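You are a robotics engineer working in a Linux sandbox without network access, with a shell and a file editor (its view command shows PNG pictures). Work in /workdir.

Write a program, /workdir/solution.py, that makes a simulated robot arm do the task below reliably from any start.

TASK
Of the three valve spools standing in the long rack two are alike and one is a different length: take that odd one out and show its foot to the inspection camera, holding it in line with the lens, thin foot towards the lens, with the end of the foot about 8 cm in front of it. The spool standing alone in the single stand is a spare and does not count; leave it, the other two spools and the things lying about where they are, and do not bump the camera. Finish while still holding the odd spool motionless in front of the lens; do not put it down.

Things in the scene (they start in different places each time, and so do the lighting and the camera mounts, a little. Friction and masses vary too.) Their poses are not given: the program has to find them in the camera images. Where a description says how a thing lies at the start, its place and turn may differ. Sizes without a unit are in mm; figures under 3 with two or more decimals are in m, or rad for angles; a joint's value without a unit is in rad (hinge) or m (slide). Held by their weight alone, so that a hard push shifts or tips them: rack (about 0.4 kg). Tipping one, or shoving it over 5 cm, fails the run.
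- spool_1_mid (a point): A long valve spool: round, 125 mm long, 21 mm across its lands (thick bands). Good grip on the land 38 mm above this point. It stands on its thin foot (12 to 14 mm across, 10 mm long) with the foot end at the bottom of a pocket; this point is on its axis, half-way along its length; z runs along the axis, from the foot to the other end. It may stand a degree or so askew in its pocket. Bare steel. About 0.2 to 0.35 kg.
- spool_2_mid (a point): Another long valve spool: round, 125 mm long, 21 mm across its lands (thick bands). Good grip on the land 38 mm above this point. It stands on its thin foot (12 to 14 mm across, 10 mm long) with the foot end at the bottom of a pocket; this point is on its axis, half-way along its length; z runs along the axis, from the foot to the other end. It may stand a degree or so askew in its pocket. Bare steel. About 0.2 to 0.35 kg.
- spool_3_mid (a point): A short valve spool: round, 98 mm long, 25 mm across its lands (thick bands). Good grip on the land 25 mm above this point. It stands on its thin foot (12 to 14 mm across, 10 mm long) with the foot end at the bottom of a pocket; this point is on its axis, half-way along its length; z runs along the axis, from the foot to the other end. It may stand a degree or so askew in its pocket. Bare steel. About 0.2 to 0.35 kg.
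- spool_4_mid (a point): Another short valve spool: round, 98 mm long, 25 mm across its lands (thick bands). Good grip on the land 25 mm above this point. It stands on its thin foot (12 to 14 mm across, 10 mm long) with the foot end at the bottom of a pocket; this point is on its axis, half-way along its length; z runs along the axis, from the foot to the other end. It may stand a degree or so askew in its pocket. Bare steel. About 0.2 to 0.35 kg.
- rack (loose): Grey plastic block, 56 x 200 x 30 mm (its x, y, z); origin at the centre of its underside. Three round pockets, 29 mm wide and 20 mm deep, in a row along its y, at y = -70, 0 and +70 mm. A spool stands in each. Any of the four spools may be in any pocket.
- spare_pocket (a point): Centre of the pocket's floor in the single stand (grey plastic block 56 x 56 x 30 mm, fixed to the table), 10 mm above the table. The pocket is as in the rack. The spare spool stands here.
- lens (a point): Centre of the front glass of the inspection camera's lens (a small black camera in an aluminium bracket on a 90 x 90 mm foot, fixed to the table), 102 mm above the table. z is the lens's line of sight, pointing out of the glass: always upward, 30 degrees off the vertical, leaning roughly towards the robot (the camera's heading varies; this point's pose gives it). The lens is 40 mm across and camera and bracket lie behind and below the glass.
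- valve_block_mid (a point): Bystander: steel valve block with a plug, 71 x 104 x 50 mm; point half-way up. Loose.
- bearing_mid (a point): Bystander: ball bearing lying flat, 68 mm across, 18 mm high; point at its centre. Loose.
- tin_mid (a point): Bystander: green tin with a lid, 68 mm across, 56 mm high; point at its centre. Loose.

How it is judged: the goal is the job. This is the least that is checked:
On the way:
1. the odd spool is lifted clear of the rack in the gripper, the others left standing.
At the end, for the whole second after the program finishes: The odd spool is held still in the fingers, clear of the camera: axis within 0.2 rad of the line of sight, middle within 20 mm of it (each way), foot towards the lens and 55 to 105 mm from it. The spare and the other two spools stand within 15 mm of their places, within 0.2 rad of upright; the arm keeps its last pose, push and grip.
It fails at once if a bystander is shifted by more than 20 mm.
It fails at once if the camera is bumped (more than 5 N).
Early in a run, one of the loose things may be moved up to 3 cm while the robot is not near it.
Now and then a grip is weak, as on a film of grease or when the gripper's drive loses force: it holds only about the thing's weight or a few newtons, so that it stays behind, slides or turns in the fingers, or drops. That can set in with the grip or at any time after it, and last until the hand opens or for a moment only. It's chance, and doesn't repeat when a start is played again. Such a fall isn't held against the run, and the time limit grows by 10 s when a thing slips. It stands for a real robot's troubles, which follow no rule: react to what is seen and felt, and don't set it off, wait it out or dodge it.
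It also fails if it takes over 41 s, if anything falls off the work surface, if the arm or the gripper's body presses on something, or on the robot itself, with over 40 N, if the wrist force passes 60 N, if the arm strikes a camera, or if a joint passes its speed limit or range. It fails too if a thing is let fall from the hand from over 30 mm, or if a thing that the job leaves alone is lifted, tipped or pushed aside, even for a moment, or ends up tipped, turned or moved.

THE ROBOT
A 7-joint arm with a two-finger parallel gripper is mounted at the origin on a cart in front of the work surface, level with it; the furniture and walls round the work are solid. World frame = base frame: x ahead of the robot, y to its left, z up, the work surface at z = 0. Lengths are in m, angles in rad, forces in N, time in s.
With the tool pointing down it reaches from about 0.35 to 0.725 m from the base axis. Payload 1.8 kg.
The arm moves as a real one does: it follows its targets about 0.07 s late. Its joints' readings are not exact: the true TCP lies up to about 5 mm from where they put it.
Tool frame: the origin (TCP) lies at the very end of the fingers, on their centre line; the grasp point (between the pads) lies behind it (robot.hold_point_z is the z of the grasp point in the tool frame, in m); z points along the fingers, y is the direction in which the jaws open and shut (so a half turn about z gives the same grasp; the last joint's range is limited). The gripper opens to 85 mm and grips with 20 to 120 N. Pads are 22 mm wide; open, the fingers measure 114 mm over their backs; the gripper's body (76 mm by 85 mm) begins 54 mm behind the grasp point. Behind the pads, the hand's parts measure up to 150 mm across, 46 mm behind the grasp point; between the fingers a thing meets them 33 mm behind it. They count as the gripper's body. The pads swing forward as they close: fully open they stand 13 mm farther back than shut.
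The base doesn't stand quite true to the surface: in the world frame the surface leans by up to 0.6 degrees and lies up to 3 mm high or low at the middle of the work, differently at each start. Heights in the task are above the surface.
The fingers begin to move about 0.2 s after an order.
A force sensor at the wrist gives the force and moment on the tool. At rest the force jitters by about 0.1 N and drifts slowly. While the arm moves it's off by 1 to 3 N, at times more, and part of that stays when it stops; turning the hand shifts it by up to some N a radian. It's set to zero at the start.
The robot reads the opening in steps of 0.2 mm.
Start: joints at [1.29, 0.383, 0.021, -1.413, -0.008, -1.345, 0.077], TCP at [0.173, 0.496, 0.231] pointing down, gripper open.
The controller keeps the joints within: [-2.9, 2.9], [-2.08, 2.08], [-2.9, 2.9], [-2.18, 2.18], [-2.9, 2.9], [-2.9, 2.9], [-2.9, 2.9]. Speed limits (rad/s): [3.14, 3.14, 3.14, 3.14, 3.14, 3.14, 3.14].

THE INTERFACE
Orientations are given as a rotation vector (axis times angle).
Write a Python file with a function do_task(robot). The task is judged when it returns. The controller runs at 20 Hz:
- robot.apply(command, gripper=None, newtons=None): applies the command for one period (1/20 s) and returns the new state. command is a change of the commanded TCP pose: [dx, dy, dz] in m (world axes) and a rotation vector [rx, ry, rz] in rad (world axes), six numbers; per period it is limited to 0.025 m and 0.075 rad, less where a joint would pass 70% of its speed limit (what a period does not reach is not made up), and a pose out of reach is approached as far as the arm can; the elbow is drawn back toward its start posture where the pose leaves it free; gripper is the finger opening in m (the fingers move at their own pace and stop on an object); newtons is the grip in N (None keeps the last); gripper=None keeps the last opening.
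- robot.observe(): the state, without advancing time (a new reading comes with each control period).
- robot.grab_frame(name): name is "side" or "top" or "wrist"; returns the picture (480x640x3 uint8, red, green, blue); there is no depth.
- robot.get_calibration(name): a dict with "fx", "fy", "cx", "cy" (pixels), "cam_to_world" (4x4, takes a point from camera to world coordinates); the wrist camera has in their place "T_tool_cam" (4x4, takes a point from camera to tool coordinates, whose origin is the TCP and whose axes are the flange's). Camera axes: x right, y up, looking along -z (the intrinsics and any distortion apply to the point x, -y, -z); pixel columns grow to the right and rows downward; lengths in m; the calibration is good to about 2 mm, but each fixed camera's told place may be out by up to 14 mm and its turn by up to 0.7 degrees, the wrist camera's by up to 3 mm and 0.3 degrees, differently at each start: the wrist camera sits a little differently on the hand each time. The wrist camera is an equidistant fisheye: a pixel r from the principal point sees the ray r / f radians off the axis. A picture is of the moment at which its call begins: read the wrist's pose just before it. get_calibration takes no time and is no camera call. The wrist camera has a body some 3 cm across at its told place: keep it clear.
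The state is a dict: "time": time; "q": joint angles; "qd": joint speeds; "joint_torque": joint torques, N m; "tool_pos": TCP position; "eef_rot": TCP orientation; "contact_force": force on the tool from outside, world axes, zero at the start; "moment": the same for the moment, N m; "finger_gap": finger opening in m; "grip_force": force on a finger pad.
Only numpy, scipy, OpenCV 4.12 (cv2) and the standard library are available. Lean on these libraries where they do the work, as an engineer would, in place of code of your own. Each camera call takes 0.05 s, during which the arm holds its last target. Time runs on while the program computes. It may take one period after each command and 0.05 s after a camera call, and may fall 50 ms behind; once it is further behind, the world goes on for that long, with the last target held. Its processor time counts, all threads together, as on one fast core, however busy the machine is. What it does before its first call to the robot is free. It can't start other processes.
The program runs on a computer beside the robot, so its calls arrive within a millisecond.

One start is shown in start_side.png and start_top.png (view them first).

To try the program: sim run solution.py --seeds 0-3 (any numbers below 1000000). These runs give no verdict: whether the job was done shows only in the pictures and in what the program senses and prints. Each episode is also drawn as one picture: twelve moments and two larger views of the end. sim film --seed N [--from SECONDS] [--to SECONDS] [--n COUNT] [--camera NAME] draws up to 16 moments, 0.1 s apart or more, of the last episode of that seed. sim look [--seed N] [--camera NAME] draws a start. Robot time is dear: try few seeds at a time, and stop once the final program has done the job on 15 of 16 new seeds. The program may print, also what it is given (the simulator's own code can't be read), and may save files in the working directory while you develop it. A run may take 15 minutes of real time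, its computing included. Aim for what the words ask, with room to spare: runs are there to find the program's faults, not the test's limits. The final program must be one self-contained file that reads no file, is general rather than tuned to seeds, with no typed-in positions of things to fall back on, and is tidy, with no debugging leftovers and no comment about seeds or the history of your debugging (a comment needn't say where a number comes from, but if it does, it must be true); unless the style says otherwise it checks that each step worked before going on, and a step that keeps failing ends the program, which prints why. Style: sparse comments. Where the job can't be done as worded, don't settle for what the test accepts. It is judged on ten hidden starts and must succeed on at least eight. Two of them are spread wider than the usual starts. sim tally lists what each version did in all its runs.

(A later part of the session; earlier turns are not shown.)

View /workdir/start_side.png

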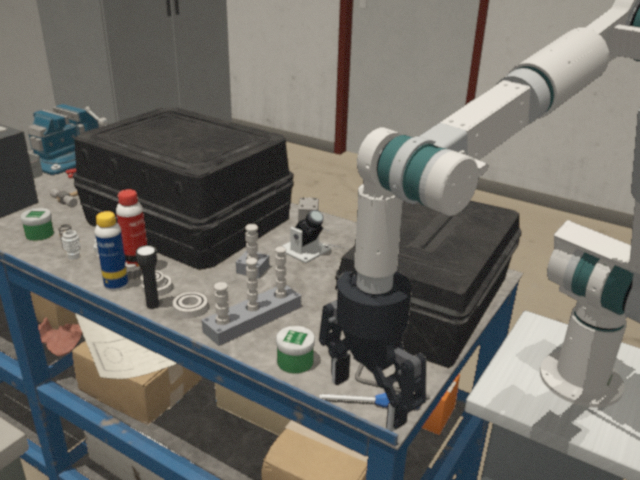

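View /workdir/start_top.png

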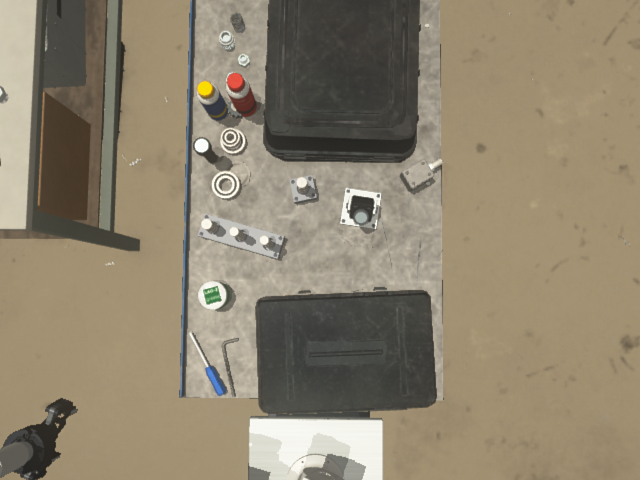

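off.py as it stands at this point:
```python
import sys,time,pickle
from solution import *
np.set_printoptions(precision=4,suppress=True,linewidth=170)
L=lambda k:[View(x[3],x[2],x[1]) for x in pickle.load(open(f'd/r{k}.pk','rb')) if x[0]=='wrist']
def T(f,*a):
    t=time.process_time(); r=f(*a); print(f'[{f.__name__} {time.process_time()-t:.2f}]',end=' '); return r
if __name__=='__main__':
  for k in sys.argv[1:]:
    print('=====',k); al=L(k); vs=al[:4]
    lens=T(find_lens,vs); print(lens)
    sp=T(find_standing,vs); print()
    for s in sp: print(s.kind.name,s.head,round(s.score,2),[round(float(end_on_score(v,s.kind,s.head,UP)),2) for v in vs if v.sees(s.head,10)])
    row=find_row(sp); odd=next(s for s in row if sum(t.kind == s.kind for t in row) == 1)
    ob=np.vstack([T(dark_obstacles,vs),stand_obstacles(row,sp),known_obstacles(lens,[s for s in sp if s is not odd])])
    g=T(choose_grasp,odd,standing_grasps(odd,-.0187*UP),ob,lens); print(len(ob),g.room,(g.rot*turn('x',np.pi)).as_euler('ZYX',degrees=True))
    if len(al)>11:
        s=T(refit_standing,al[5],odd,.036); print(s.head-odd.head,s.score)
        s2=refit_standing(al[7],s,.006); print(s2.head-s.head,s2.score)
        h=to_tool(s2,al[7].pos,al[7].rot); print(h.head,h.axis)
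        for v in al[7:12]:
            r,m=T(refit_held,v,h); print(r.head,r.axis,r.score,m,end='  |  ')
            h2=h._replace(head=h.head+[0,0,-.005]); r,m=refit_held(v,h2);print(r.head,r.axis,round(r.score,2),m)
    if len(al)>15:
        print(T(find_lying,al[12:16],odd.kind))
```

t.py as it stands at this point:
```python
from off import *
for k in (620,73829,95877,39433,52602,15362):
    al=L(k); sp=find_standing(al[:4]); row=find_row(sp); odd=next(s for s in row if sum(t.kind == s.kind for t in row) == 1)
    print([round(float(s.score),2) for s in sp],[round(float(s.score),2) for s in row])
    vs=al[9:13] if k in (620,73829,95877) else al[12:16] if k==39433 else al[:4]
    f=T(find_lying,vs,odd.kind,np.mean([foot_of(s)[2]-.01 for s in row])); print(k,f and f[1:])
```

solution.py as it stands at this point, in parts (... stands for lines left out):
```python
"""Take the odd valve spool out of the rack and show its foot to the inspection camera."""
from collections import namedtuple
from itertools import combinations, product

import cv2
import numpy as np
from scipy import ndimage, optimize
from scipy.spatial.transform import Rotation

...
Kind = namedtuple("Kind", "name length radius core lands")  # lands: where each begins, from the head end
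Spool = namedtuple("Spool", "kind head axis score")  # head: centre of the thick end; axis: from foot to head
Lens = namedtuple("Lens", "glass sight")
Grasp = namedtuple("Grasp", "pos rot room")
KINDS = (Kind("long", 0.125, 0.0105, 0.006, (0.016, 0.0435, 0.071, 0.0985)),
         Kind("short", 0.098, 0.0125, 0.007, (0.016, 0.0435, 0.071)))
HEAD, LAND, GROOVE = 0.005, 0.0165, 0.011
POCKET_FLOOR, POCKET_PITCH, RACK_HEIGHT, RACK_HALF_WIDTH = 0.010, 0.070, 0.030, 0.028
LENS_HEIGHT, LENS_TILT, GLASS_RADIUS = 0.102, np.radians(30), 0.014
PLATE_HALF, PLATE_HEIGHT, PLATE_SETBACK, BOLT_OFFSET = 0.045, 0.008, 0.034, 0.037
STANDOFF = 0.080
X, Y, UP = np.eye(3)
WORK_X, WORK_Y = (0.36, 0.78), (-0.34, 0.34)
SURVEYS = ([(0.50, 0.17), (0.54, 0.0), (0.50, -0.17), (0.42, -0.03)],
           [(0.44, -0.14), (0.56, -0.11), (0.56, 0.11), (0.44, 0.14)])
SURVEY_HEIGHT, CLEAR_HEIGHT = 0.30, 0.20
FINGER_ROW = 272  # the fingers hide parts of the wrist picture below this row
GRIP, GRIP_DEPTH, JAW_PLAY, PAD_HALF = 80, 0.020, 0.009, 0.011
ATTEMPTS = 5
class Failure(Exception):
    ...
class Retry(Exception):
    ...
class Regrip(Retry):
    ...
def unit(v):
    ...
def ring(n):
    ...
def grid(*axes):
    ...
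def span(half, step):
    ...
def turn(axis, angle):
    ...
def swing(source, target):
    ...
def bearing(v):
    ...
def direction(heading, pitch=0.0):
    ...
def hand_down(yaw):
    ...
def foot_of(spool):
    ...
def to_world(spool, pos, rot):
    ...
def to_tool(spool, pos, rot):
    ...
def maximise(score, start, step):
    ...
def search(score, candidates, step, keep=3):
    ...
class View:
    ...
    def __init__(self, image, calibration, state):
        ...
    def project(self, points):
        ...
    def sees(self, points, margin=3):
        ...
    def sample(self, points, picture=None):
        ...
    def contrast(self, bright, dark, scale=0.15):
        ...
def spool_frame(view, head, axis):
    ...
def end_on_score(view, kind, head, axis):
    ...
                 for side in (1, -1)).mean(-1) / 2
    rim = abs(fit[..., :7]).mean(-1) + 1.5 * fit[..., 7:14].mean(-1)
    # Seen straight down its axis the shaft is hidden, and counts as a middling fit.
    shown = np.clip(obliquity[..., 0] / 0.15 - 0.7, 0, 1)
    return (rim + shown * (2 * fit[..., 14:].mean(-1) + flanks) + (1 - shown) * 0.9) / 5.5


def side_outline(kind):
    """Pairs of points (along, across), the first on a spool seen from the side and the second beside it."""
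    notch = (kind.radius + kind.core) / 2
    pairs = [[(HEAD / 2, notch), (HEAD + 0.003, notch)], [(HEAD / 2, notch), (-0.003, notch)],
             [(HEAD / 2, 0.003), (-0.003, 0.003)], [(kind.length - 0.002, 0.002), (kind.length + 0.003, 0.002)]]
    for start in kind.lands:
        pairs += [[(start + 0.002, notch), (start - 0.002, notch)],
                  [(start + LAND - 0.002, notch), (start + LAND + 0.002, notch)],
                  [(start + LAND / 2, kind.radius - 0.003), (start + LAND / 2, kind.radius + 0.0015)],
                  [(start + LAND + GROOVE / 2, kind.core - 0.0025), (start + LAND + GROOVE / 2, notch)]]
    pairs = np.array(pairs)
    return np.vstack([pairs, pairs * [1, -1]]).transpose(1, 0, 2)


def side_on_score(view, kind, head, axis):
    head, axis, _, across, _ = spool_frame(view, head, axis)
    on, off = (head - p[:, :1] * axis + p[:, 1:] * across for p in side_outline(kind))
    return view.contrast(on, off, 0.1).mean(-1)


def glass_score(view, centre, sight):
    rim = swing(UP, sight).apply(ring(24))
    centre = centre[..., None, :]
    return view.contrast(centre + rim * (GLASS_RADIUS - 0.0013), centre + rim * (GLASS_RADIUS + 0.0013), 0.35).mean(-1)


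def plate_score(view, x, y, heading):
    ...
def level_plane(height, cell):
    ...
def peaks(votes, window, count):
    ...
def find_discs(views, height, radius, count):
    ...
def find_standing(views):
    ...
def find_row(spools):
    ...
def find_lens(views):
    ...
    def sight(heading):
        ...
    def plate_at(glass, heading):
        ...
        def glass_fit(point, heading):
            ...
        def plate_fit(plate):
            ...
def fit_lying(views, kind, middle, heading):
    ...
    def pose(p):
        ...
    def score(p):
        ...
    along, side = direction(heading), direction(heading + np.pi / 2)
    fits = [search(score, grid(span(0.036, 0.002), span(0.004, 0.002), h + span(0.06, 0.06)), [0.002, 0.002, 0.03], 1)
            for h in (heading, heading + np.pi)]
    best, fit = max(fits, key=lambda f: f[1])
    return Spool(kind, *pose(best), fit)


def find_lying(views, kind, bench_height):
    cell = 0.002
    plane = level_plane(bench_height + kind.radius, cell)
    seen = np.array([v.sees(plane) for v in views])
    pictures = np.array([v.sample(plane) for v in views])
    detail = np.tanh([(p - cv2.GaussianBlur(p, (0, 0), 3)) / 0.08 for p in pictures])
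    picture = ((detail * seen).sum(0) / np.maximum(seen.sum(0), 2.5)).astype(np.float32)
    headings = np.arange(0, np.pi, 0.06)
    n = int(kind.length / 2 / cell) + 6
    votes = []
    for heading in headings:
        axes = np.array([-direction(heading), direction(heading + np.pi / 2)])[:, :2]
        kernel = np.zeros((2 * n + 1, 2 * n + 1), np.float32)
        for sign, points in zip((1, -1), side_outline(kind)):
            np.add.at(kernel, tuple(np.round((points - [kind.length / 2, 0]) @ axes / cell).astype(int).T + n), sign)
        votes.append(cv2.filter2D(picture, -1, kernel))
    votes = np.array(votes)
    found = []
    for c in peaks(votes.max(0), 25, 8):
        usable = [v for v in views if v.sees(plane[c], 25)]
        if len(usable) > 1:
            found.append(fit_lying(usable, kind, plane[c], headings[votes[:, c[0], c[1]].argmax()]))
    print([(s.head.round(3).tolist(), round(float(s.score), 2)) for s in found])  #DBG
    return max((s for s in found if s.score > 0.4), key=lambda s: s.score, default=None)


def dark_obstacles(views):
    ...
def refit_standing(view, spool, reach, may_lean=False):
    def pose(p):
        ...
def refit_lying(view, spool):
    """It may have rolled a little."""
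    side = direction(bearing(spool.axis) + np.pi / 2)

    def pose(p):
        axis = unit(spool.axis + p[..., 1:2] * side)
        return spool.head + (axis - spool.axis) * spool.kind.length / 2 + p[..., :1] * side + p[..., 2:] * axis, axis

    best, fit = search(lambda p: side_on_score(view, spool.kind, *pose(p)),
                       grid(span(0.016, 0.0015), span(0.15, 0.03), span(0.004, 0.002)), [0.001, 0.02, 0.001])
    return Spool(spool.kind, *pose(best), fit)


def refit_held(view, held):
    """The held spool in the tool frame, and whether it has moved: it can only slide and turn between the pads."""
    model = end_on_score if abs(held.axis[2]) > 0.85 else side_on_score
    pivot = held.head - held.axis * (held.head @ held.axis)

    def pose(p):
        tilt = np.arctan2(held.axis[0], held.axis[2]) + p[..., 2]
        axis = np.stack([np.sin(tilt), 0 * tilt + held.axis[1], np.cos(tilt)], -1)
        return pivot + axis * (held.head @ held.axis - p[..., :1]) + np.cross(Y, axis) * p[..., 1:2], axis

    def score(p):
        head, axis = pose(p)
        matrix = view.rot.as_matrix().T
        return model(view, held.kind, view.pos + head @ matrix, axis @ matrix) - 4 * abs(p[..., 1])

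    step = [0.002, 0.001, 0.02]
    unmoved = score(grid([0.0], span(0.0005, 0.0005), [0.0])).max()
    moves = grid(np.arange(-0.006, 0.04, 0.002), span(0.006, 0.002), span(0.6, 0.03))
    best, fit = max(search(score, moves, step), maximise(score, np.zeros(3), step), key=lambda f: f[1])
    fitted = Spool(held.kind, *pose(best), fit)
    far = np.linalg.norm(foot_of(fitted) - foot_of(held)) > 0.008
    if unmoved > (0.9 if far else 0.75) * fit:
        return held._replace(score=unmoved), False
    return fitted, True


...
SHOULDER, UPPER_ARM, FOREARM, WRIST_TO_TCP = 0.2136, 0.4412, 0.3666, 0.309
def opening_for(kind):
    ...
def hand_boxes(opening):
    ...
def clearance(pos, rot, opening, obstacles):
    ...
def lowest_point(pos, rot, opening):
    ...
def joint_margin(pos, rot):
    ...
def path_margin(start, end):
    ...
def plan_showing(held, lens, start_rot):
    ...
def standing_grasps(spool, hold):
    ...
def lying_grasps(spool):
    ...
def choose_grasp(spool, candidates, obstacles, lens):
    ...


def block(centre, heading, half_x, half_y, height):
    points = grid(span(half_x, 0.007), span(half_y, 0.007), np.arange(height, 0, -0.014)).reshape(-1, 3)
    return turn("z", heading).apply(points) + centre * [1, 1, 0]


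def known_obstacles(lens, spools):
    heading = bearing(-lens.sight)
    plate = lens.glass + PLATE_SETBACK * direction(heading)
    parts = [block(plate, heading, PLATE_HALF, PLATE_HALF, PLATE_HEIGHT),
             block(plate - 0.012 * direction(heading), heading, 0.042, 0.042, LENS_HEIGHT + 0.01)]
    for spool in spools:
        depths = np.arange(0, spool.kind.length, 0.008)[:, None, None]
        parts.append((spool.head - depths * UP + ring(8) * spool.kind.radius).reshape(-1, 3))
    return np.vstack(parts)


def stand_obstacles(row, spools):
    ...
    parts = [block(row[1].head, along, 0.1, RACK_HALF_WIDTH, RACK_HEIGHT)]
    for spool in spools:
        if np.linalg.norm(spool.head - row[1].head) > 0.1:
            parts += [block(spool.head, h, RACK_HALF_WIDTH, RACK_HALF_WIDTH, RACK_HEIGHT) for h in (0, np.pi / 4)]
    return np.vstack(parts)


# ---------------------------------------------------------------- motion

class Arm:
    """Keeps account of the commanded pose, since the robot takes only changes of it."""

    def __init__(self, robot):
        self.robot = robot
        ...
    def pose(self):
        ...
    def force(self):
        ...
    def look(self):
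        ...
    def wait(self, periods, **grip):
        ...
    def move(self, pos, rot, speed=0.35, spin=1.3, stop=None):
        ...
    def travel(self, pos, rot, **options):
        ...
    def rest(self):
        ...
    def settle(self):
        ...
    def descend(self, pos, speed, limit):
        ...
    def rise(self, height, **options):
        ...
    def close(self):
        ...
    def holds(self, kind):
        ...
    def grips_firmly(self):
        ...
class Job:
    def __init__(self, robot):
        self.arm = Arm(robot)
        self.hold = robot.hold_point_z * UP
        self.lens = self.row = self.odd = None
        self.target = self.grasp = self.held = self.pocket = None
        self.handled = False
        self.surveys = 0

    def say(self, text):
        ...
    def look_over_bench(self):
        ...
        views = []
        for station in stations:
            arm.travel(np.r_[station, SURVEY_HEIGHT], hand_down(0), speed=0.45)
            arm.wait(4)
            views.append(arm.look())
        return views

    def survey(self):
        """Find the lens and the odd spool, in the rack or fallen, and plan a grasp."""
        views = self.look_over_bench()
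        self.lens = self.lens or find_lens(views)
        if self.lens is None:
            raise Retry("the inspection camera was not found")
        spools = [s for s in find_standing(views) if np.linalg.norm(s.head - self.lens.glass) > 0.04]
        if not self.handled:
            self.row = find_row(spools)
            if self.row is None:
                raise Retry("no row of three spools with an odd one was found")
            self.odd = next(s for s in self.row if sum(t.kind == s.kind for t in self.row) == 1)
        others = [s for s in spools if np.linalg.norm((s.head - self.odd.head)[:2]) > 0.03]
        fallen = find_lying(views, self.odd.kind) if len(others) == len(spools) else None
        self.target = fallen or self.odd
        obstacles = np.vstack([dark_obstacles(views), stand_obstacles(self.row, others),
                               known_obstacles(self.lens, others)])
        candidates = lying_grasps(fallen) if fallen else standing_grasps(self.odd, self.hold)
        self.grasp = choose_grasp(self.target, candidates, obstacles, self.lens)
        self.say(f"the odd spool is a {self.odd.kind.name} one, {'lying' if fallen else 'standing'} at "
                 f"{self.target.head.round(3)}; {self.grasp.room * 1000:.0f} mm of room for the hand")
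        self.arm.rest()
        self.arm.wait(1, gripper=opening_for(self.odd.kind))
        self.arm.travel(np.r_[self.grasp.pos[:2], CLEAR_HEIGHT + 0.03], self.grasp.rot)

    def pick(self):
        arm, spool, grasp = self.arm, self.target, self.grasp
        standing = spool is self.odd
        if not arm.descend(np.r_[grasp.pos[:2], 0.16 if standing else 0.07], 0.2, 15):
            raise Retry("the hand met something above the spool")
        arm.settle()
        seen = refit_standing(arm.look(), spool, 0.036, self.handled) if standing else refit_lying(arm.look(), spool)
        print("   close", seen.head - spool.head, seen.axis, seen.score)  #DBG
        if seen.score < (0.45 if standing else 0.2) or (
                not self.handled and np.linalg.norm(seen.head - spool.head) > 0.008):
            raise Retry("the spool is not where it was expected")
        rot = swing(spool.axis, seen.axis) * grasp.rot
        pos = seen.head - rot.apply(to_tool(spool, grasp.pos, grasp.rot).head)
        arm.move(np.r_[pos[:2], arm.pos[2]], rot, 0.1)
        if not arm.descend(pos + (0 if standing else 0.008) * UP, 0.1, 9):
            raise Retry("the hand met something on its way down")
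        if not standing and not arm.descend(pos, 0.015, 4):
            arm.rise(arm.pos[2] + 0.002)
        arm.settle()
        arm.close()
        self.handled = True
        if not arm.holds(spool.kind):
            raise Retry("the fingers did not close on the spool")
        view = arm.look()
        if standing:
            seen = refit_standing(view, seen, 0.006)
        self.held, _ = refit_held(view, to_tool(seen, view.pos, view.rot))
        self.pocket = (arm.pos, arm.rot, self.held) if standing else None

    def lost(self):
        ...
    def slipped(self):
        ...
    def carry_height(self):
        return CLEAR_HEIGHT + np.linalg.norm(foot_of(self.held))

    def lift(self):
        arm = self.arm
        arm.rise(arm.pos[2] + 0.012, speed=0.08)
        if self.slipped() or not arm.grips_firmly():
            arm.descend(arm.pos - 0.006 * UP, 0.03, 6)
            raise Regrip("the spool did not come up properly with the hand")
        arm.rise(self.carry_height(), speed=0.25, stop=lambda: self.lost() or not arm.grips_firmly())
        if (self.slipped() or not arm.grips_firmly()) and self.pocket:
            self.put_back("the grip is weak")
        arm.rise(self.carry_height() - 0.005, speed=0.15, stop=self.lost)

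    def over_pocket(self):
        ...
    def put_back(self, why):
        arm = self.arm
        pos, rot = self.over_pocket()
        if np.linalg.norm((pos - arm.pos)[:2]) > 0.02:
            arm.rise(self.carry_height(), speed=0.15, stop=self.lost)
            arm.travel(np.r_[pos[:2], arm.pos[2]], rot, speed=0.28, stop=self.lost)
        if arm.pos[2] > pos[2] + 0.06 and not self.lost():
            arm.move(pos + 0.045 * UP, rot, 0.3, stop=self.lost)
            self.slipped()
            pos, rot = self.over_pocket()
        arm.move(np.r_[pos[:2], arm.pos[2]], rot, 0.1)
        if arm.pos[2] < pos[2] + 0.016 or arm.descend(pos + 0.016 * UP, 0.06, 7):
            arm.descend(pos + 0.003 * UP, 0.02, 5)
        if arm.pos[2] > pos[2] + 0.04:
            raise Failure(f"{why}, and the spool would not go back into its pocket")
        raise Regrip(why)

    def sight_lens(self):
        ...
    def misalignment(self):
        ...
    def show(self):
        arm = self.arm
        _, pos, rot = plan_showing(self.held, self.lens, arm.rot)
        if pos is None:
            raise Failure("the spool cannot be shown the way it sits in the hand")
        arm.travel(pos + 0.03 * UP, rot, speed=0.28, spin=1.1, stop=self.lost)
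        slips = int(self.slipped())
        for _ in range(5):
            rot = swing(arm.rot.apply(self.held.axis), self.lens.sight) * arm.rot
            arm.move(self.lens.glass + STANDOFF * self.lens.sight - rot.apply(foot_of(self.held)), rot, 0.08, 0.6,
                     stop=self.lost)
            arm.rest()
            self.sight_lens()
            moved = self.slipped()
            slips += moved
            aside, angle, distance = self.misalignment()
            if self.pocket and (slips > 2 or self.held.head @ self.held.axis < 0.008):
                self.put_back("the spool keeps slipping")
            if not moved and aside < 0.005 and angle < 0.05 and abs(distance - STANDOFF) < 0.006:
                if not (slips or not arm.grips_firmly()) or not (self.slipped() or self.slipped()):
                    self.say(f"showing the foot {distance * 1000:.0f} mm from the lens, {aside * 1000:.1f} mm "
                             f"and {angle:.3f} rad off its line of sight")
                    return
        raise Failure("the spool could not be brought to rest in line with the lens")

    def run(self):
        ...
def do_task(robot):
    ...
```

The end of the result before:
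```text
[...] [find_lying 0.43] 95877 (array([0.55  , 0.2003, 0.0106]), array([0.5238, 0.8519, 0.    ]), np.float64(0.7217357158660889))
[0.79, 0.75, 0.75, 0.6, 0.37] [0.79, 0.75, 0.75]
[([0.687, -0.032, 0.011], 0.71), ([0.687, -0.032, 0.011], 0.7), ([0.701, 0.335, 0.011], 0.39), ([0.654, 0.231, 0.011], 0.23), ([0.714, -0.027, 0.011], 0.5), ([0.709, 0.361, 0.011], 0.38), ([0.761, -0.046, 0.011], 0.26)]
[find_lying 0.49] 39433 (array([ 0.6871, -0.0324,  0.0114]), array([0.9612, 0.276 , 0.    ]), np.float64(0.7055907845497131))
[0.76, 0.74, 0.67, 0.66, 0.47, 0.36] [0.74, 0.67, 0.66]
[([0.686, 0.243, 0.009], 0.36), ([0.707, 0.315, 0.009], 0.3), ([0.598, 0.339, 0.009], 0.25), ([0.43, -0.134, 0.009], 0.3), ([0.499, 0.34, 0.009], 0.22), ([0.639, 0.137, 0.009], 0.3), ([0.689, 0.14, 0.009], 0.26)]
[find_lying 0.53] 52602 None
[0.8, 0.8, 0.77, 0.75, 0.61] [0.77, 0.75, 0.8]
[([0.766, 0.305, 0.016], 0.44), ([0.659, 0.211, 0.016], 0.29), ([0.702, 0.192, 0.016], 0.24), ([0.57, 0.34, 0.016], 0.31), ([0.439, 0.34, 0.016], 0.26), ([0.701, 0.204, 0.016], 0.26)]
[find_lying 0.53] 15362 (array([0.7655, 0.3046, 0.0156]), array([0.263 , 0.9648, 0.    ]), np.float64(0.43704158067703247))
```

```bash
cd /workdir; cat > t2.py <<'E'
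from off import *
vs=L(73829)[9:13]; kind=KINDS[1]
a=np.array([0.5837, 0.0787, 0.0166]); d=-np.array([-0.5071,  0.8619,  0.]); n=np.cross(d,UP)
g=grid(np.arange(-.02,.02,.0002),np.arange(-.03,.13,.0002))
im=[v.sample(a+g[...,:1]*n+g[...,1:]*d,v.grey) for v in vs]
im=np.clip((np.vstack(im)-120)*1.9,0,255).astype('u1')
cv2.imwrite('m.png',im)
for dz in (0,.004,.008):
  for sg in (1,-1):
    mid=a+d*.049+dz*UP
    sc=[(round(float(np.mean([side_on_score(v,kind,mid+d*t+n*l-sg*d*.049,-sg*d) for v in vs])),2),round(t,3),l) for t in span(.036,.001) for l in (-.002,-.001,0,.001,.002)]
    print(dz,sg,max(sc))
E
python3 t2.py
```

View /workdir/m.png

```text
0 1 (0.6, np.float64(0.0), 0)
0 -1 (0.57, np.float64(0.005), 0)
0.004 1 (0.66, np.float64(0.0), 0)
0.004 -1 (0.75, np.float64(0.005), 0)
0.008 1 (0.63, np.float64(0.001), 0.001)
0.008 -1 (0.79, np.float64(0.005), 0.001)
```

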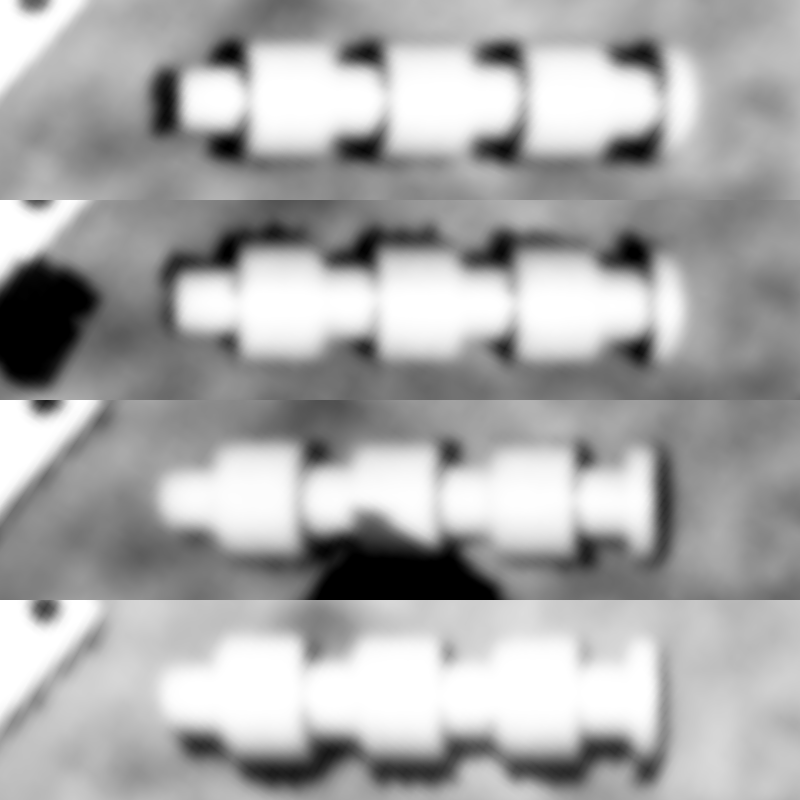

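```bash
cd /workdir; python3 - <<'E'
s=open('solution.py').read()
def rep(a,b):
    global s
    assert s.count(a)==1,a
    s=s.replace(a,b)
a=s.index("def side_outline"); b=s.index("def glass_score")
s=s[:a]+'''@lru_cache
def side_outline(kind):
    """Pairs of points (along, across, towards the camera), on a spool seen from the side and just beside it."""
    notch = (kind.radius + kind.core) / 2
    crest = np.sqrt(kind.radius ** 2 - notch ** 2)

    def shoulder(at, outward, across=notch, height=crest):
        return [(at - 0.002 * outward, across, height), (at + 0.002 * outward, across, height)]

    def flank(at, radius):
        return [(at, radius - 0.0028, 0), (at, radius + 0.0018, 0)]

    pairs = 2 * [shoulder(0, -1), shoulder(HEAD, 1), shoulder(0, -1, 0.003, kind.radius),
                 shoulder(kind.length, 1, 0.002, kind.core), flank(kind.length - 0.003, kind.core)]
    for start in kind.lands:
        pairs += [shoulder(start, -1), shoulder(start + LAND, 1), flank(start + LAND / 2, kind.radius),
                  flank(start - GROOVE / 2, kind.core)]
    pairs = np.array(pairs)
    return np.vstack([pairs, pairs * [1, -1, 1]]).transpose(1, 0, 2)


def side_on_score(view, kind, head, axis):
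    head, axis, towards, across, _ = spool_frame(view, head, axis)
    on, off = (head - p[:, :1] * axis + p[:, 1:2] * across + p[:, 2:] * towards for p in side_outline(kind))
    return view.contrast(on, off, 0.1).mean(-1)


'''+s[b:]
rep("from itertools","from functools import lru_cache\nfrom itertools")
rep("np.round((points - [kind.length / 2, 0]) @ axes / cell).astype(int).T + n), sign)","cells.T + n), sign)")
rep("            np.add.at(kernel,","            cells = np.round((points[:, :2] - [kind.length / 2, 0]) @ axes / cell).astype(int)\n            np.add.at(kernel,")
rep('''def find_lying(views, kind, bench_height):
    cell = 0.002
    plane = level_plane(bench_height + kind.radius, cell)''','''def find_lying(views, earlier_views, kind, bench_height):
    """A spool lying flat where the earlier views show none, or None."""
    def novelty(spool):
        earlier = [side_on_score(v, kind, spool.head, spool.axis) for v in earlier_views if v.sees(spool.head)]
        return spool.score - max(np.mean(earlier), 0) if earlier else spool.score - 0.2

    cell, crest = 0.002, 0.006
    plane = level_plane(bench_height + kind.radius + crest, cell)''')
rep("fit_lying(usable, kind, plane[c], headings","fit_lying(usable, kind, plane[c] - crest * UP, headings")
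rep("round(float(s.score), 2)) for s in found])","round(float(s.score), 2), round(float(novelty(s)), 2)) for s in found])")
rep("return max((s for s in found if s.score > 0.4), key=lambda s: s.score, default=None)","return max((s for s in found if novelty(s) > 0.35), key=novelty, default=None)")
a=s.index("    def survey(self)"); b=s.index("        self.grasp = choose_grasp")
s=s[:a]+'''    def survey(self):
        """Find the lens and the odd spool, in the rack or fallen, and plan a grasp."""
        views = self.look_over_bench()
        self.lens = self.lens or find_lens(views)
        if self.lens is None:
            raise Retry("the inspection camera was not found")
        spools = [s for s in find_standing(views) if np.linalg.norm(s.head - self.lens.glass) > 0.04]
        if not self.handled:
            row = find_row(spools)
            if row is None:
                raise Retry("no row of three spools with an odd one was found")
            self.odd = next(s for s in row if sum(t.kind == s.kind for t in row) == 1)
            spares = [s for s in spools if s.score > 0.48 and np.linalg.norm(s.head - row[1].head) > 0.09]
            self.fixtures = fixture_points(self.lens, row, self.odd, spares)
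            self.bench_height = np.mean([foot_of(s)[2] for s in row]) - POCKET_FLOOR
            self.first_views = views
        fallen = None
        if all(np.linalg.norm((s.head - self.odd.head)[:2]) > 0.03 for s in spools):
            fallen = find_lying(views, self.first_views, self.odd.kind, self.bench_height)
        self.target = fallen or self.odd
        obstacles = np.vstack([dark_obstacles(views), self.fixtures])
        candidates = lying_grasps(fallen) if fallen else standing_grasps(self.odd, self.hold)
'''+s[b:]
rep("self.lens = self.row = self.odd = None","self.lens = self.odd = self.fixtures = self.bench_height = self.first_views = None")
a=s.index("def known_obstacles"); b=s.index("# ---------------------------------------------------------------- motion")
s=s[:a]+'''def fixture_points(lens, row, odd, spares):
    """Points filling the camera, the rack, the stand and the spools that are to be left alone."""
    heading = bearing(-lens.sight)
    plate = lens.glass + PLATE_SETBACK * direction(heading)
    parts = [block(plate, heading, PLATE_HALF, PLATE_HALF, PLATE_HEIGHT),
             block(plate - 0.012 * direction(heading), heading, 0.042, 0.042, LENS_HEIGHT + 0.01),
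             block(row[1].head, bearing(row[2].head - row[0].head), 0.1, RACK_HALF_WIDTH, RACK_HEIGHT)]
    parts += [block(s.head, h, RACK_HALF_WIDTH, RACK_HALF_WIDTH, RACK_HEIGHT) for s in spares for h in (0, np.pi / 4)]
    for spool in (*row, *spares):
        if spool is not odd:
            depths = np.arange(0, spool.kind.length, 0.008)[:, None, None]
            parts.append((spool.head - depths * UP + ring(8) * spool.kind.radius).reshape(-1, 3))
    return np.vstack(parts)


'''+s[b:]
rep('''        if not arm.descend(pos + (0 if standing else 0.008) * UP, 0.1, 9):
            raise Retry("the hand met something on its way down")
        if not standing and not arm.descend(pos, 0.015, 4):
            arm.rise(arm.pos[2] + 0.002)
''','''        if not arm.descend(pos + (0 if standing else 0.005) * UP, 0.1, 9):
            raise Retry("the hand met something on its way down")
        if not standing and not arm.descend(pos - 0.001 * UP, 0.015, 4):
            arm.rise(arm.pos[2] + 0.001)
''')
rep('''        return CLEAR_HEIGHT + np.linalg.norm(foot_of(self.held))''','''        return CLEAR_HEIGHT + max(-self.arm.rot.apply(foot_of(self.held))[2], 0.04)''')
rep('''        if self.slipped() or not arm.grips_firmly():
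            arm.descend(arm.pos - 0.006''','''        before = foot_of(self.held)
        self.slipped()
        if np.linalg.norm(foot_of(self.held) - before) > (0.003 if self.pocket else 0.012) or not arm.grips_firmly():
            arm.descend(arm.pos - 0.006''')
rep("speed=0.28, spin=1.1, stop","speed=0.28, stop")
open('solution.py','w').write(s)
E
cat > t.py <<'E'
from off import *
for k in (620,73829,95877,39433,52602):
    al=L(k); sp=find_standing(al[:4]); row=find_row(sp); odd=next(s for s in row if sum(t.kind == s.kind for t in row) == 1)
    vs=al[9:13] if k in (620,73829,95877) else al[12:16]
    f=T(find_lying,vs,al[:4],odd.kind,np.mean([foot_of(s)[2]-.01 for s in row])); print(k,f and f[1:])
    if k==95877:
        s=refit_lying(al[13],f); print(s[1:]); h=to_tool(s,al[14].pos,al[14].rot); print(h[1:])
        for v in al[14:20]:
            h,m=refit_held(v,h); print(h[1:],m)
E
OPENBLAS_NUM_THREADS=1 python3 t.py
```

```text
[([0.461, -0.155, 0.005], 0.62, 0.58), ([0.461, -0.155, 0.005], 0.62, 0.58), ([0.715, 0.329, 0.005], 0.4, 0.12), ([0.657, 0.331, 0.005], 0.32, 0.1), ([0.656, 0.232, 0.005], 0.23, 0.02), ([0.657, -0.129, 0.005], 0.36, 0.27), ([0.64, 0.112, 0.005], 0.24, 0.02), ([0.697, 0.212, 0.005], 0.3, 0.07)]
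[find_lying 0.63] 620 (array([ 0.4612, -0.1551,  0.005 ]), array([-0.0826,  0.9966,  0.    ]), np.float64(0.618476152420044))
[([0.636, -0.01, 0.017], 0.82, 0.8), ([0.782, -0.025, 0.017], 0.39, 0.19), ([0.708, 0.196, 0.017], 0.41, 0.1), ([0.652, 0.227, 0.017], 0.33, 0.18), ([0.697, 0.214, 0.017], 0.45, 0.19), ([0.772, 0.279, 0.017], 0.37, 0.1), ([0.78, -0.116, 0.017], 0.38, 0.18), ([0.603, 0.171, 0.017], 0.25, 0.06)]
[find_lying 0.61] 73829 (array([ 0.6357, -0.0102,  0.0166]), array([ 0.5026, -0.8645,  0.    ]), np.float64(0.817107081413269))
[([0.549, 0.199, 0.011], 0.83, 0.81), ([0.69, 0.23, 0.011], 0.34, 0.07), ([0.759, 0.264, 0.011], 0.31, 0.13), ([0.68, 0.28, 0.011], 0.3, 0.08), ([0.692, 0.233, 0.011], 0.32, 0.04), ([0.759, 0.263, 0.011], 0.31, 0.12), ([0.61, 0.131, 0.011], 0.32, 0.15), ([0.68, 0.224, 0.011], 0.35, 0.1)]
[find_lying 0.62] 95877 (array([0.5492, 0.1991, 0.0106]), array([0.5241, 0.8516, 0.    ]), np.float64(0.8251702785491943))
(array([0.5564, 0.1946, 0.0106]), array([0.5192, 0.8546, 0.    ]), np.float64(0.9595423936843872))
(array([-0.0282,  0.0007, -0.018 ]), array([-0.7063, -0.0033, -0.7079]), np.float64(0.9595423936843872))
(array([-0.0379,  0.0007,  0.0035]), array([-0.802 , -0.0033, -0.5973]), np.float64(0.8397578936140937)) True
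(array([-0.0379,  0.0007,  0.0035]), array([-0.802 , -0.0033, -0.5973]), np.float64(0.8723559718132019)) False
(array([-0.0379,  0.0007,  0.0035]), array([-0.802 , -0.0033, -0.5973]), np.float64(0.8985651473999023)) False
(array([-0.0381,  0.0007, -0.0022]), array([-0.7897, -0.0033, -0.6135]), np.float64(0.6042202071951142)) True
(array([-0.0381,  0.0007, -0.0022]), array([-0.7897, -0.0033, -0.6135]), np.float64(0.6905974488258362)) False
(array([-0.0381,  0.0007, -0.0022]), array([-0.7897, -0.0033, -0.6135]), np.float64(0.6599667410850525)) False
[([0.686, -0.033, 0.011], 0.68, 0.65), ([0.703, 0.221, 0.011], 0.3, 0.11), ([0.695, 0.385, 0.011], 0.32, 0.03), ([0.624, 0.099, 0.011], 0.26, 0.06), ([0.609, 0.33, 0.011], 0.19, -0.0), ([0.547, 0.33, 0.011], 0.16, 0.01)]
[find_lying 0.53] 39433 (array([ 0.6856, -0.0331,  0.0114]), array([0.9618, 0.2738, 0.    ]), np.float64(0.675861120223999))
[([0.701, -0.236, 0.009], 0.26, 0.11), ([0.573, -0.215, 0.009], 0.28, 0.11), ([0.55, -0.261, 0.009], 0.25, 0.23), ([0.579, -0.143, 0.009], 0.31, 0.27), ([0.576, -0.168, 0.009], 0.27, 0.14), ([0.614, -0.188, 0.009], 0.29, 0.29), ([0.552, -0.169, 0.009], 0.27, 0.12)]
[find_lying 0.57] 52602 None
```

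```bash
cd /workdir; python3 - <<'E'
s=open('solution.py').read()
def rep(a,b):
    global s
    assert s.count(a)==1,a
    s=s.replace(a,b)
rep('''    model = end_on_score if abs(held.axis[2]) > 0.85 else side_on_score
''','''    # From the side, a shift across the pads is one of depth, which the picture hardly shows.
    model, doubt = (end_on_score, 4) if abs(held.axis[2]) > 0.85 else (side_on_score, 40)
''')
rep("- 4 * abs(p[..., 1])","- doubt * abs(p[..., 1])")
rep('''        if standing:
            seen = refit_standing(view, seen, 0.006)
        self.held, _ = refit_held(view, to_tool(seen, view.pos, view.rot))
''','''        seen = refit_standing(view, seen, 0.006) if standing else refit_lying(view, seen)
        self.held = to_tool(seen, view.pos, view.rot)
        if standing:
            self.held, _ = refit_held(view, self.held)
''')
rep("span(0.15, 0.03), span(0.004, 0.002))","span(0.15, 0.03), span(0.006, 0.002))")
rep("novelty(s) > 0.35","novelty(s) > 0.38")
open('solution.py','w').write(s)
s=open('t.py').read()
s=s.replace("(620,73829,95877,39433,52602)","(95877,)").replace("h=to_tool(s,","s=refit_lying(al[14],s); h=to_tool(s,")
open('t.py','w').write(s)
E
OPENBLAS_NUM_THREADS=1 python3 t.py
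mk(){ (cat solution.py hook.txt; echo "MODE='$2'; WHEN='$3'"; cat inj.txt) > $1.py; }
mk i1 drop "dxy>0.04"; sim run i1.py --seeds 12-15 | grep -v '^    \[('
```

```text
[([0.549, 0.199, 0.011], 0.83, 0.81), ([0.69, 0.23, 0.011], 0.34, 0.07), ([0.759, 0.264, 0.011], 0.31, 0.13), ([0.68, 0.28, 0.011], 0.3, 0.08), ([0.692, 0.233, 0.011], 0.32, 0.04), ([0.759, 0.263, 0.011], 0.31, 0.12), ([0.61, 0.131, 0.011], 0.32, 0.15), ([0.68, 0.224, 0.011], 0.35, 0.1)]
[find_lying 0.58] 95877 (array([0.5492, 0.1991, 0.0106]), array([0.5241, 0.8516, 0.    ]), np.float64(0.8251702785491943))
(array([0.5564, 0.1946, 0.0106]), array([0.5192, 0.8546, 0.    ]), np.float64(0.9595423936843872))
(array([-0.0279, -0.0028, -0.0176]), array([-0.706 , -0.0269, -0.7077]), np.float64(0.8588151931762695))
(array([-0.0279, -0.0028, -0.0176]), array([-0.706 , -0.0269, -0.7077]), np.float64(0.8573680520057678)) False
(array([-0.0279, -0.0028, -0.0176]), array([-0.706 , -0.0269, -0.7077]), np.float64(0.8113797307014465)) False
(array([-0.0279, -0.0028, -0.0176]), array([-0.706 , -0.0269, -0.7077]), np.float64(0.7074492979049682)) False
(array([-0.0364, -0.003 , -0.0203]), array([-0.7759, -0.0269, -0.6308]), np.float64(0.5595773903034283)) True
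(array([-0.0364, -0.003 , -0.0203]), array([-0.7759, -0.0269, -0.6308]), np.float64(0.5578109431266784)) False
(array([-0.0364, -0.003 , -0.0203]), array([-0.7759, -0.0269, -0.6308]), np.float64(0.5472401189804077)) False
seed 12: stopped at 41.00 s: out of time (41.0 s, 3.07 s of it while the program computed)
  peaks (forces smoothed over 0.04 s; joint_speed as a share of its limit): {'wrist_N': 6.12, 'joint_speed': 0.49}
  printed:
      6.4 s  the odd spool is a short one, standing at [ 0.591 -0.091  0.112]; 20 mm of room for the hand
       close [-0.0007 -0.001   0.    ] [0. 0. 1.] 0.7438395023345947
       held [ 0.0014 -0.0011 -0.0384] [-0.0004  0.0002 -1.    ] 0.9512818509882147 False 78.3057542948518
       held [ 0.0014 -0.0011 -0.0384] [-0.0004  0.0002 -1.    ] 0.8774981065229936 False 78.36192203918472
    INJECT 14.3333
     14.8 s  the spool slipped out of the fingers
     21.4 s  the odd spool is a short one, lying at [0.577 0.1   0.017]; 18 mm of room for the hand
       close [ 0.0019 -0.      0.    ] [0.2532 0.9674 0.    ] 0.8157583475112915
       held [-0.0511  0.0035 -0.0114] [-0.9983  0.0539 -0.0203] 0.6212342190742492 False 78.5728355019819
       held [-0.0511  0.0035 -0.0114] [-0.9983  0.0539 -0.0203] 0.5022493004798889 False 78.5734965337906
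       held [-0.0511  0.0035 -0.0114] [-0.9983  0.0539 -0.0203] 0.5961310863494873 False 78.73471458849963
       lens [-0.0055 -0.008 ] 0.1412222534418106
       held [-0.0247  0.0022 -0.0235] [-0.8859  0.0539 -0.4638] 0.6921454517709976 True 78.73589206777979
     35.0 s  the foot has slipped 35 mm
       lens [ 0.0018 -0.0009] 0.7657267451286316
       held [-0.026   0.0021 -0.0053] [-0.9979  0.0539  0.0652] 0.5637099463127749 True 78.63827832683455
     37.7 s  the foot has slipped 35 mm
       lens [-0.0044  0.0122] 0.3048376142978668
       held [-0.0249  0.0022 -0.0188] [-0.9002  0.0539 -0.4354] 0.6247209865856438 True 78.76974158920348
     39.7 s  the foot has slipped 36 mm
seed 13: ran (23.01 s, 2.56 s of it while the program computed)
  peaks (forces smoothed over 0.04 s; joint_speed as a share of its limit): {'wrist_N': 5.24, 'joint_speed': 0.46}
  printed:
      6.5 s  the odd spool is a short one, standing at [ 0.612 -0.17   0.111]; 21 mm of room for the hand
       close [0.0007 0.0011 0.    ] [0. 0. 1.] 0.7765928615223278
       held [ 0.0003  0.0006 -0.0392] [ 0.0002  0.0003 -1.    ] 0.7891556999900124 False 78.36520791504881
       held [ 0.0003  0.0006 -0.0392] [ 0.0002  0.0003 -1.    ] 0.7148549339988015 False 78.38095594495826
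    INJECT 14.8333
     15.3 s  the spool slipped out of the fingers
     21.7 s  stopped: no grasp of the odd spool has room for the hand
    saved 61333
seed 14: ran (22.84 s, 2.69 s of it while the program computed)
  peaks (forces smoothed over 0.04 s; joint_speed as a share of its limit): {'wrist_N': 4.23, 'joint_speed': 0.53}
  printed:
      6.5 s  the odd spool is a short one, standing at [0.531 0.108 0.109]; 19 mm of room for the hand
       close [0.0017 0.0015 0.    ] [0. 0. 1.] 0.554653752933849
       held [-0.0006 -0.0002 -0.0385] [ 0.001   0.0021 -1.    ] 0.8875482299111106 False 78.43261887712288
       held [-0.0006 -0.0002 -0.0385] [ 0.001   0.0021 -1.    ] 0.8328201987526633 False 78.44078944501234
    INJECT 14.3667
     14.8 s  the spool slipped out of the fingers
     21.5 s  stopped: no grasp of the odd spool has room for the hand
    saved 48191
seed 15: ran (21.62 s, 2.88 s of it while the program computed)
  peaks (forces smoothed over 0.04 s; joint_speed as a share of its limit): {'wrist_N': 4.23, 'joint_speed': 0.44}
  printed:
      6.6 s  the odd spool is a long one, standing at [0.597 0.109 0.134]; 23 mm of room for the hand
       close [-0.0001 -0.0004  0.    ] [0. 0. 1.] 0.7023636211048473
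       held [ 0.0002 -0.0038 -0.038 ] [ 0.0011  0.0029 -1.    ] 0.9079310094659979 False 77.94881670430186
       held [ 0.0002 -0.0038 -0.038 ] [ 0.0011  0.0029 -1.    ] 0.9089057079661976 False 77.96368743205676
    INJECT 14.0667
     14.5 s  the spool slipped out of the fingers
     20.3 s  stopped: no grasp of the odd spool has room for the hand
    saved 36672
seed 12 drawn, picture: /workdir/pics/film_35_12.png
seed 13 drawn, picture: /workdir/pics/film_35_13.png
seed 14 drawn, picture: /workdir/pics/film_35_14.png
seed 15 drawn, picture: /workdir/pics/film_35_15.png
4 run
```

```bash
cd /workdir; cat > t.py <<'E'
from off import *
rows=[]
for k in (61333,48191,36672):
    al=L(k); lens=find_lens(al[:4]); sp=[s for s in find_standing(al[:4]) if np.linalg.norm(s.head - lens.glass) > 0.04]; row=find_row(sp); odd=next(s for s in row if sum(t.kind == s.kind for t in row) == 1)
    vs=al[9:13]
    rows.append(np.hstack([x[3][...,::-1] for x in pickle.load(open(f'd/r{k}.pk','rb'))[9:12]]))
    f=find_lying(vs,al[:4],odd.kind,np.mean([foot_of(s)[2]-.01 for s in row])); print(k,f and f[1:])
    spares = [s for s in sp if s.score > 0.48 and np.linalg.norm(s.head - row[1].head) > 0.09]
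    obs=[dark_obstacles(vs),fixture_points(lens,row,odd,spares)]
    if f:
      for c,p,r in lying_grasps(f):
        rooms=[clearance(p,r,opening_for(odd.kind),o) for o in obs]
        print(round(c,2),round(joint_margin(p,r),2),np.round(rooms,3),round(plan_showing(to_tool(f,p,r),lens,r)[0],2),end=' | ')
cv2.imwrite('m.png',np.vstack(rows))
E
OPENBLAS_NUM_THREADS=1 python3 t.py; sim film --seed 12 --from 27 --to 40 --n 12 --camera wrist
```

View /workdir/m.png

```text
[([0.662, 0.015, 0.015], 0.92, 0.87), ([0.781, -0.033, 0.015], 0.47, 0.27), ([0.696, 0.211, 0.015], 0.36, 0.05), ([0.691, 0.264, 0.015], 0.33, 0.1), ([0.661, 0.015, 0.015], 0.92, 0.87), ([0.782, -0.064, 0.015], 0.33, 0.13), ([0.649, 0.249, 0.015], 0.3, 0.17)]
61333 (array([0.6615, 0.015 , 0.0151]), array([-0.9979,  0.0655,  0.    ]), np.float64(0.9240818023681641))
0.78 0.76 [ 0.003 -0.013] 0.57 | 1.08 -0.31 [ 0.03  -0.013] 1.15 | 0.54 0.42 [ 0.03  -0.014] 0.4 | 0.84 -0.27 [ 0.03  -0.014] 2.14 | 0.27 -0.02 [ 0.03  -0.022] 0.3 | 0.57 -0.06 [ 0.03  -0.022] 1.77 | 0.48 -0.8 [ 0.008 -0.022] 0.29 | 0.78 -0.8 [ 0.008 -0.022] 0.31 | 0.56 0.62 [-0.018 -0.013] 5.94 | 0.86 -0.31 [ 0.013 -0.013] 1.36 | 0.32 0.48 [ 0.007 -0.013] 0.49 | 0.62 -0.28 [ 0.03  -0.013] 2.52 | 0.05 0.03 [ 0.03  -0.016] 0.53 | 0.35 -0.12 [ 0.03  -0.016] 2.33 | 0.26 -0.74 [ 0.027 -0.022] 0.54 | 0.56 -0.74 [ 0.027 -0.022] 0.71 | [([0.679, 0.216, 0.013], 0.38, 0.03), ([0.688, -0.058, 0.013], 0.71, 0.71), ([0.671, 0.225, 0.013], 0.32, 0.03), ([0.688, -0.058, 0.013], 0.71, 0.71), ([0.633, 0.26, 0.013], 0.28, 0.04), ([0.673, 0.253, 0.013], 0.2, 0.04), ([0.715, 0.143, 0.013], 0.23, 0.07)]
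48191 (array([ 0.6879, -0.0579,  0.0131]), array([ 0.9526, -0.3043,  0.    ]), np.float64(0.7057117223739624))
0.78 -0.16 [ 0.03  -0.014] 7.62 | 1.08 0.8 [ 0.014 -0.014] 1.21 | 0.54 -0.19 [-0.001 -0.015] 0.58 | 0.84 0.42 [-0.013 -0.015] 1.47 | 0.27 -0.35 [-0.03  -0.015] 0.4 | 0.57 -0.35 [-0.03  -0.015] 2.28 | 0.48 -0.35 [-0.039 -0.015] 0.38 | 0.78 -0.35 [-0.039 -0.015] 0.39 | 0.56 -0.15 [ 0.03  -0.014] 17.17 | 0.86 0.79 [ 0.03  -0.014] 11.74 | 0.32 -0.19 [ 0.024 -0.014] 0.71 | 0.62 0.58 [ 0.009 -0.014] 1.56 | 0.05 -0.18 [-0.021 -0.015] 0.7 | 0.35 0.08 [-0.021 -0.015] 2.96 | 0.26 -0.35 [-0.048 -0.015] 0.74 | 0.56 -0.35 [-0.048 -0.015] 3.83 | [([0.51, -0.224, 0.01], 0.71, 0.71), ([0.51, -0.225, 0.01], 0.71, 0.71), ([0.666, 0.208, 0.01], 0.28, 0.09), ([0.415, -0.08, 0.01], 0.33, 0.33), ([0.54, -0.069, 0.01], 0.48, 0.48), ([0.7, 0.006, 0.01], 0.28, 0.15), ([0.763, -0.172, 0.01], 0.23, 0.02), ([0.569, 0.344, 0.01], 0.23, 0.07)]
36672 (array([ 0.5103, -0.2245,  0.0095]), array([-0.1827, -0.9832,  0.    ]), np.float64(0.7115083336830139))
0.92 0.57 [ 0.    -0.025] 0.46 | 1.22 0.57 [ 0.    -0.025] 2.05 | 0.67 0.63 [-0.002 -0.02 ] 0.26 | 0.97 0.63 [-0.002 -0.02 ] 2.71 | 0.41 0.46 [-0.002 -0.008] 0.26 | 0.71 0.71 [-0.002 -0.008] 2.23 | 0.62 0.32 [-0.003 -0.008] 0.25 | 0.92 0.81 [-0.003 -0.008] 0.27 | 0.64 0.55 [ 0.005 -0.028] 0.66 | 0.94 0.55 [ 0.005 -0.028] 2.34 | 0.4 0.6 [ 0.004 -0.026] 0.46 | 0.7 0.6 [ 0.004 -0.026] 3.16 | 0.13 0.47 [-0.002 -0.024] 0.26 | 0.43 0.67 [-0.002 -0.024] 2.95 | 0.34 0.33 [-0.002 -0.012] 0.25 | 0.64 0.76 [-0.002 -0.012] 0.45 | 0.7 0.54 [ 0.004 -0.031] 9.3 | 1.0 0.54 [ 0.004 -0.031] 3.12 | 0.46 0.58 [ 0.004 -0.028] 0.66 | 0.76 0.58 [ 0.004 -0.028] 3.53 | 0.19 0.49 [ 0.005 -0.026] 0.66 | 0.49 0.63 [ 0.005 -0.026] 4.48 | 0.4 0.33 [ 0.    -0.024] 0.66 | 0.7 0.71 [ 0.    -0.024] 2.95 | picture: /workdir/pics/part_0_12.png
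```

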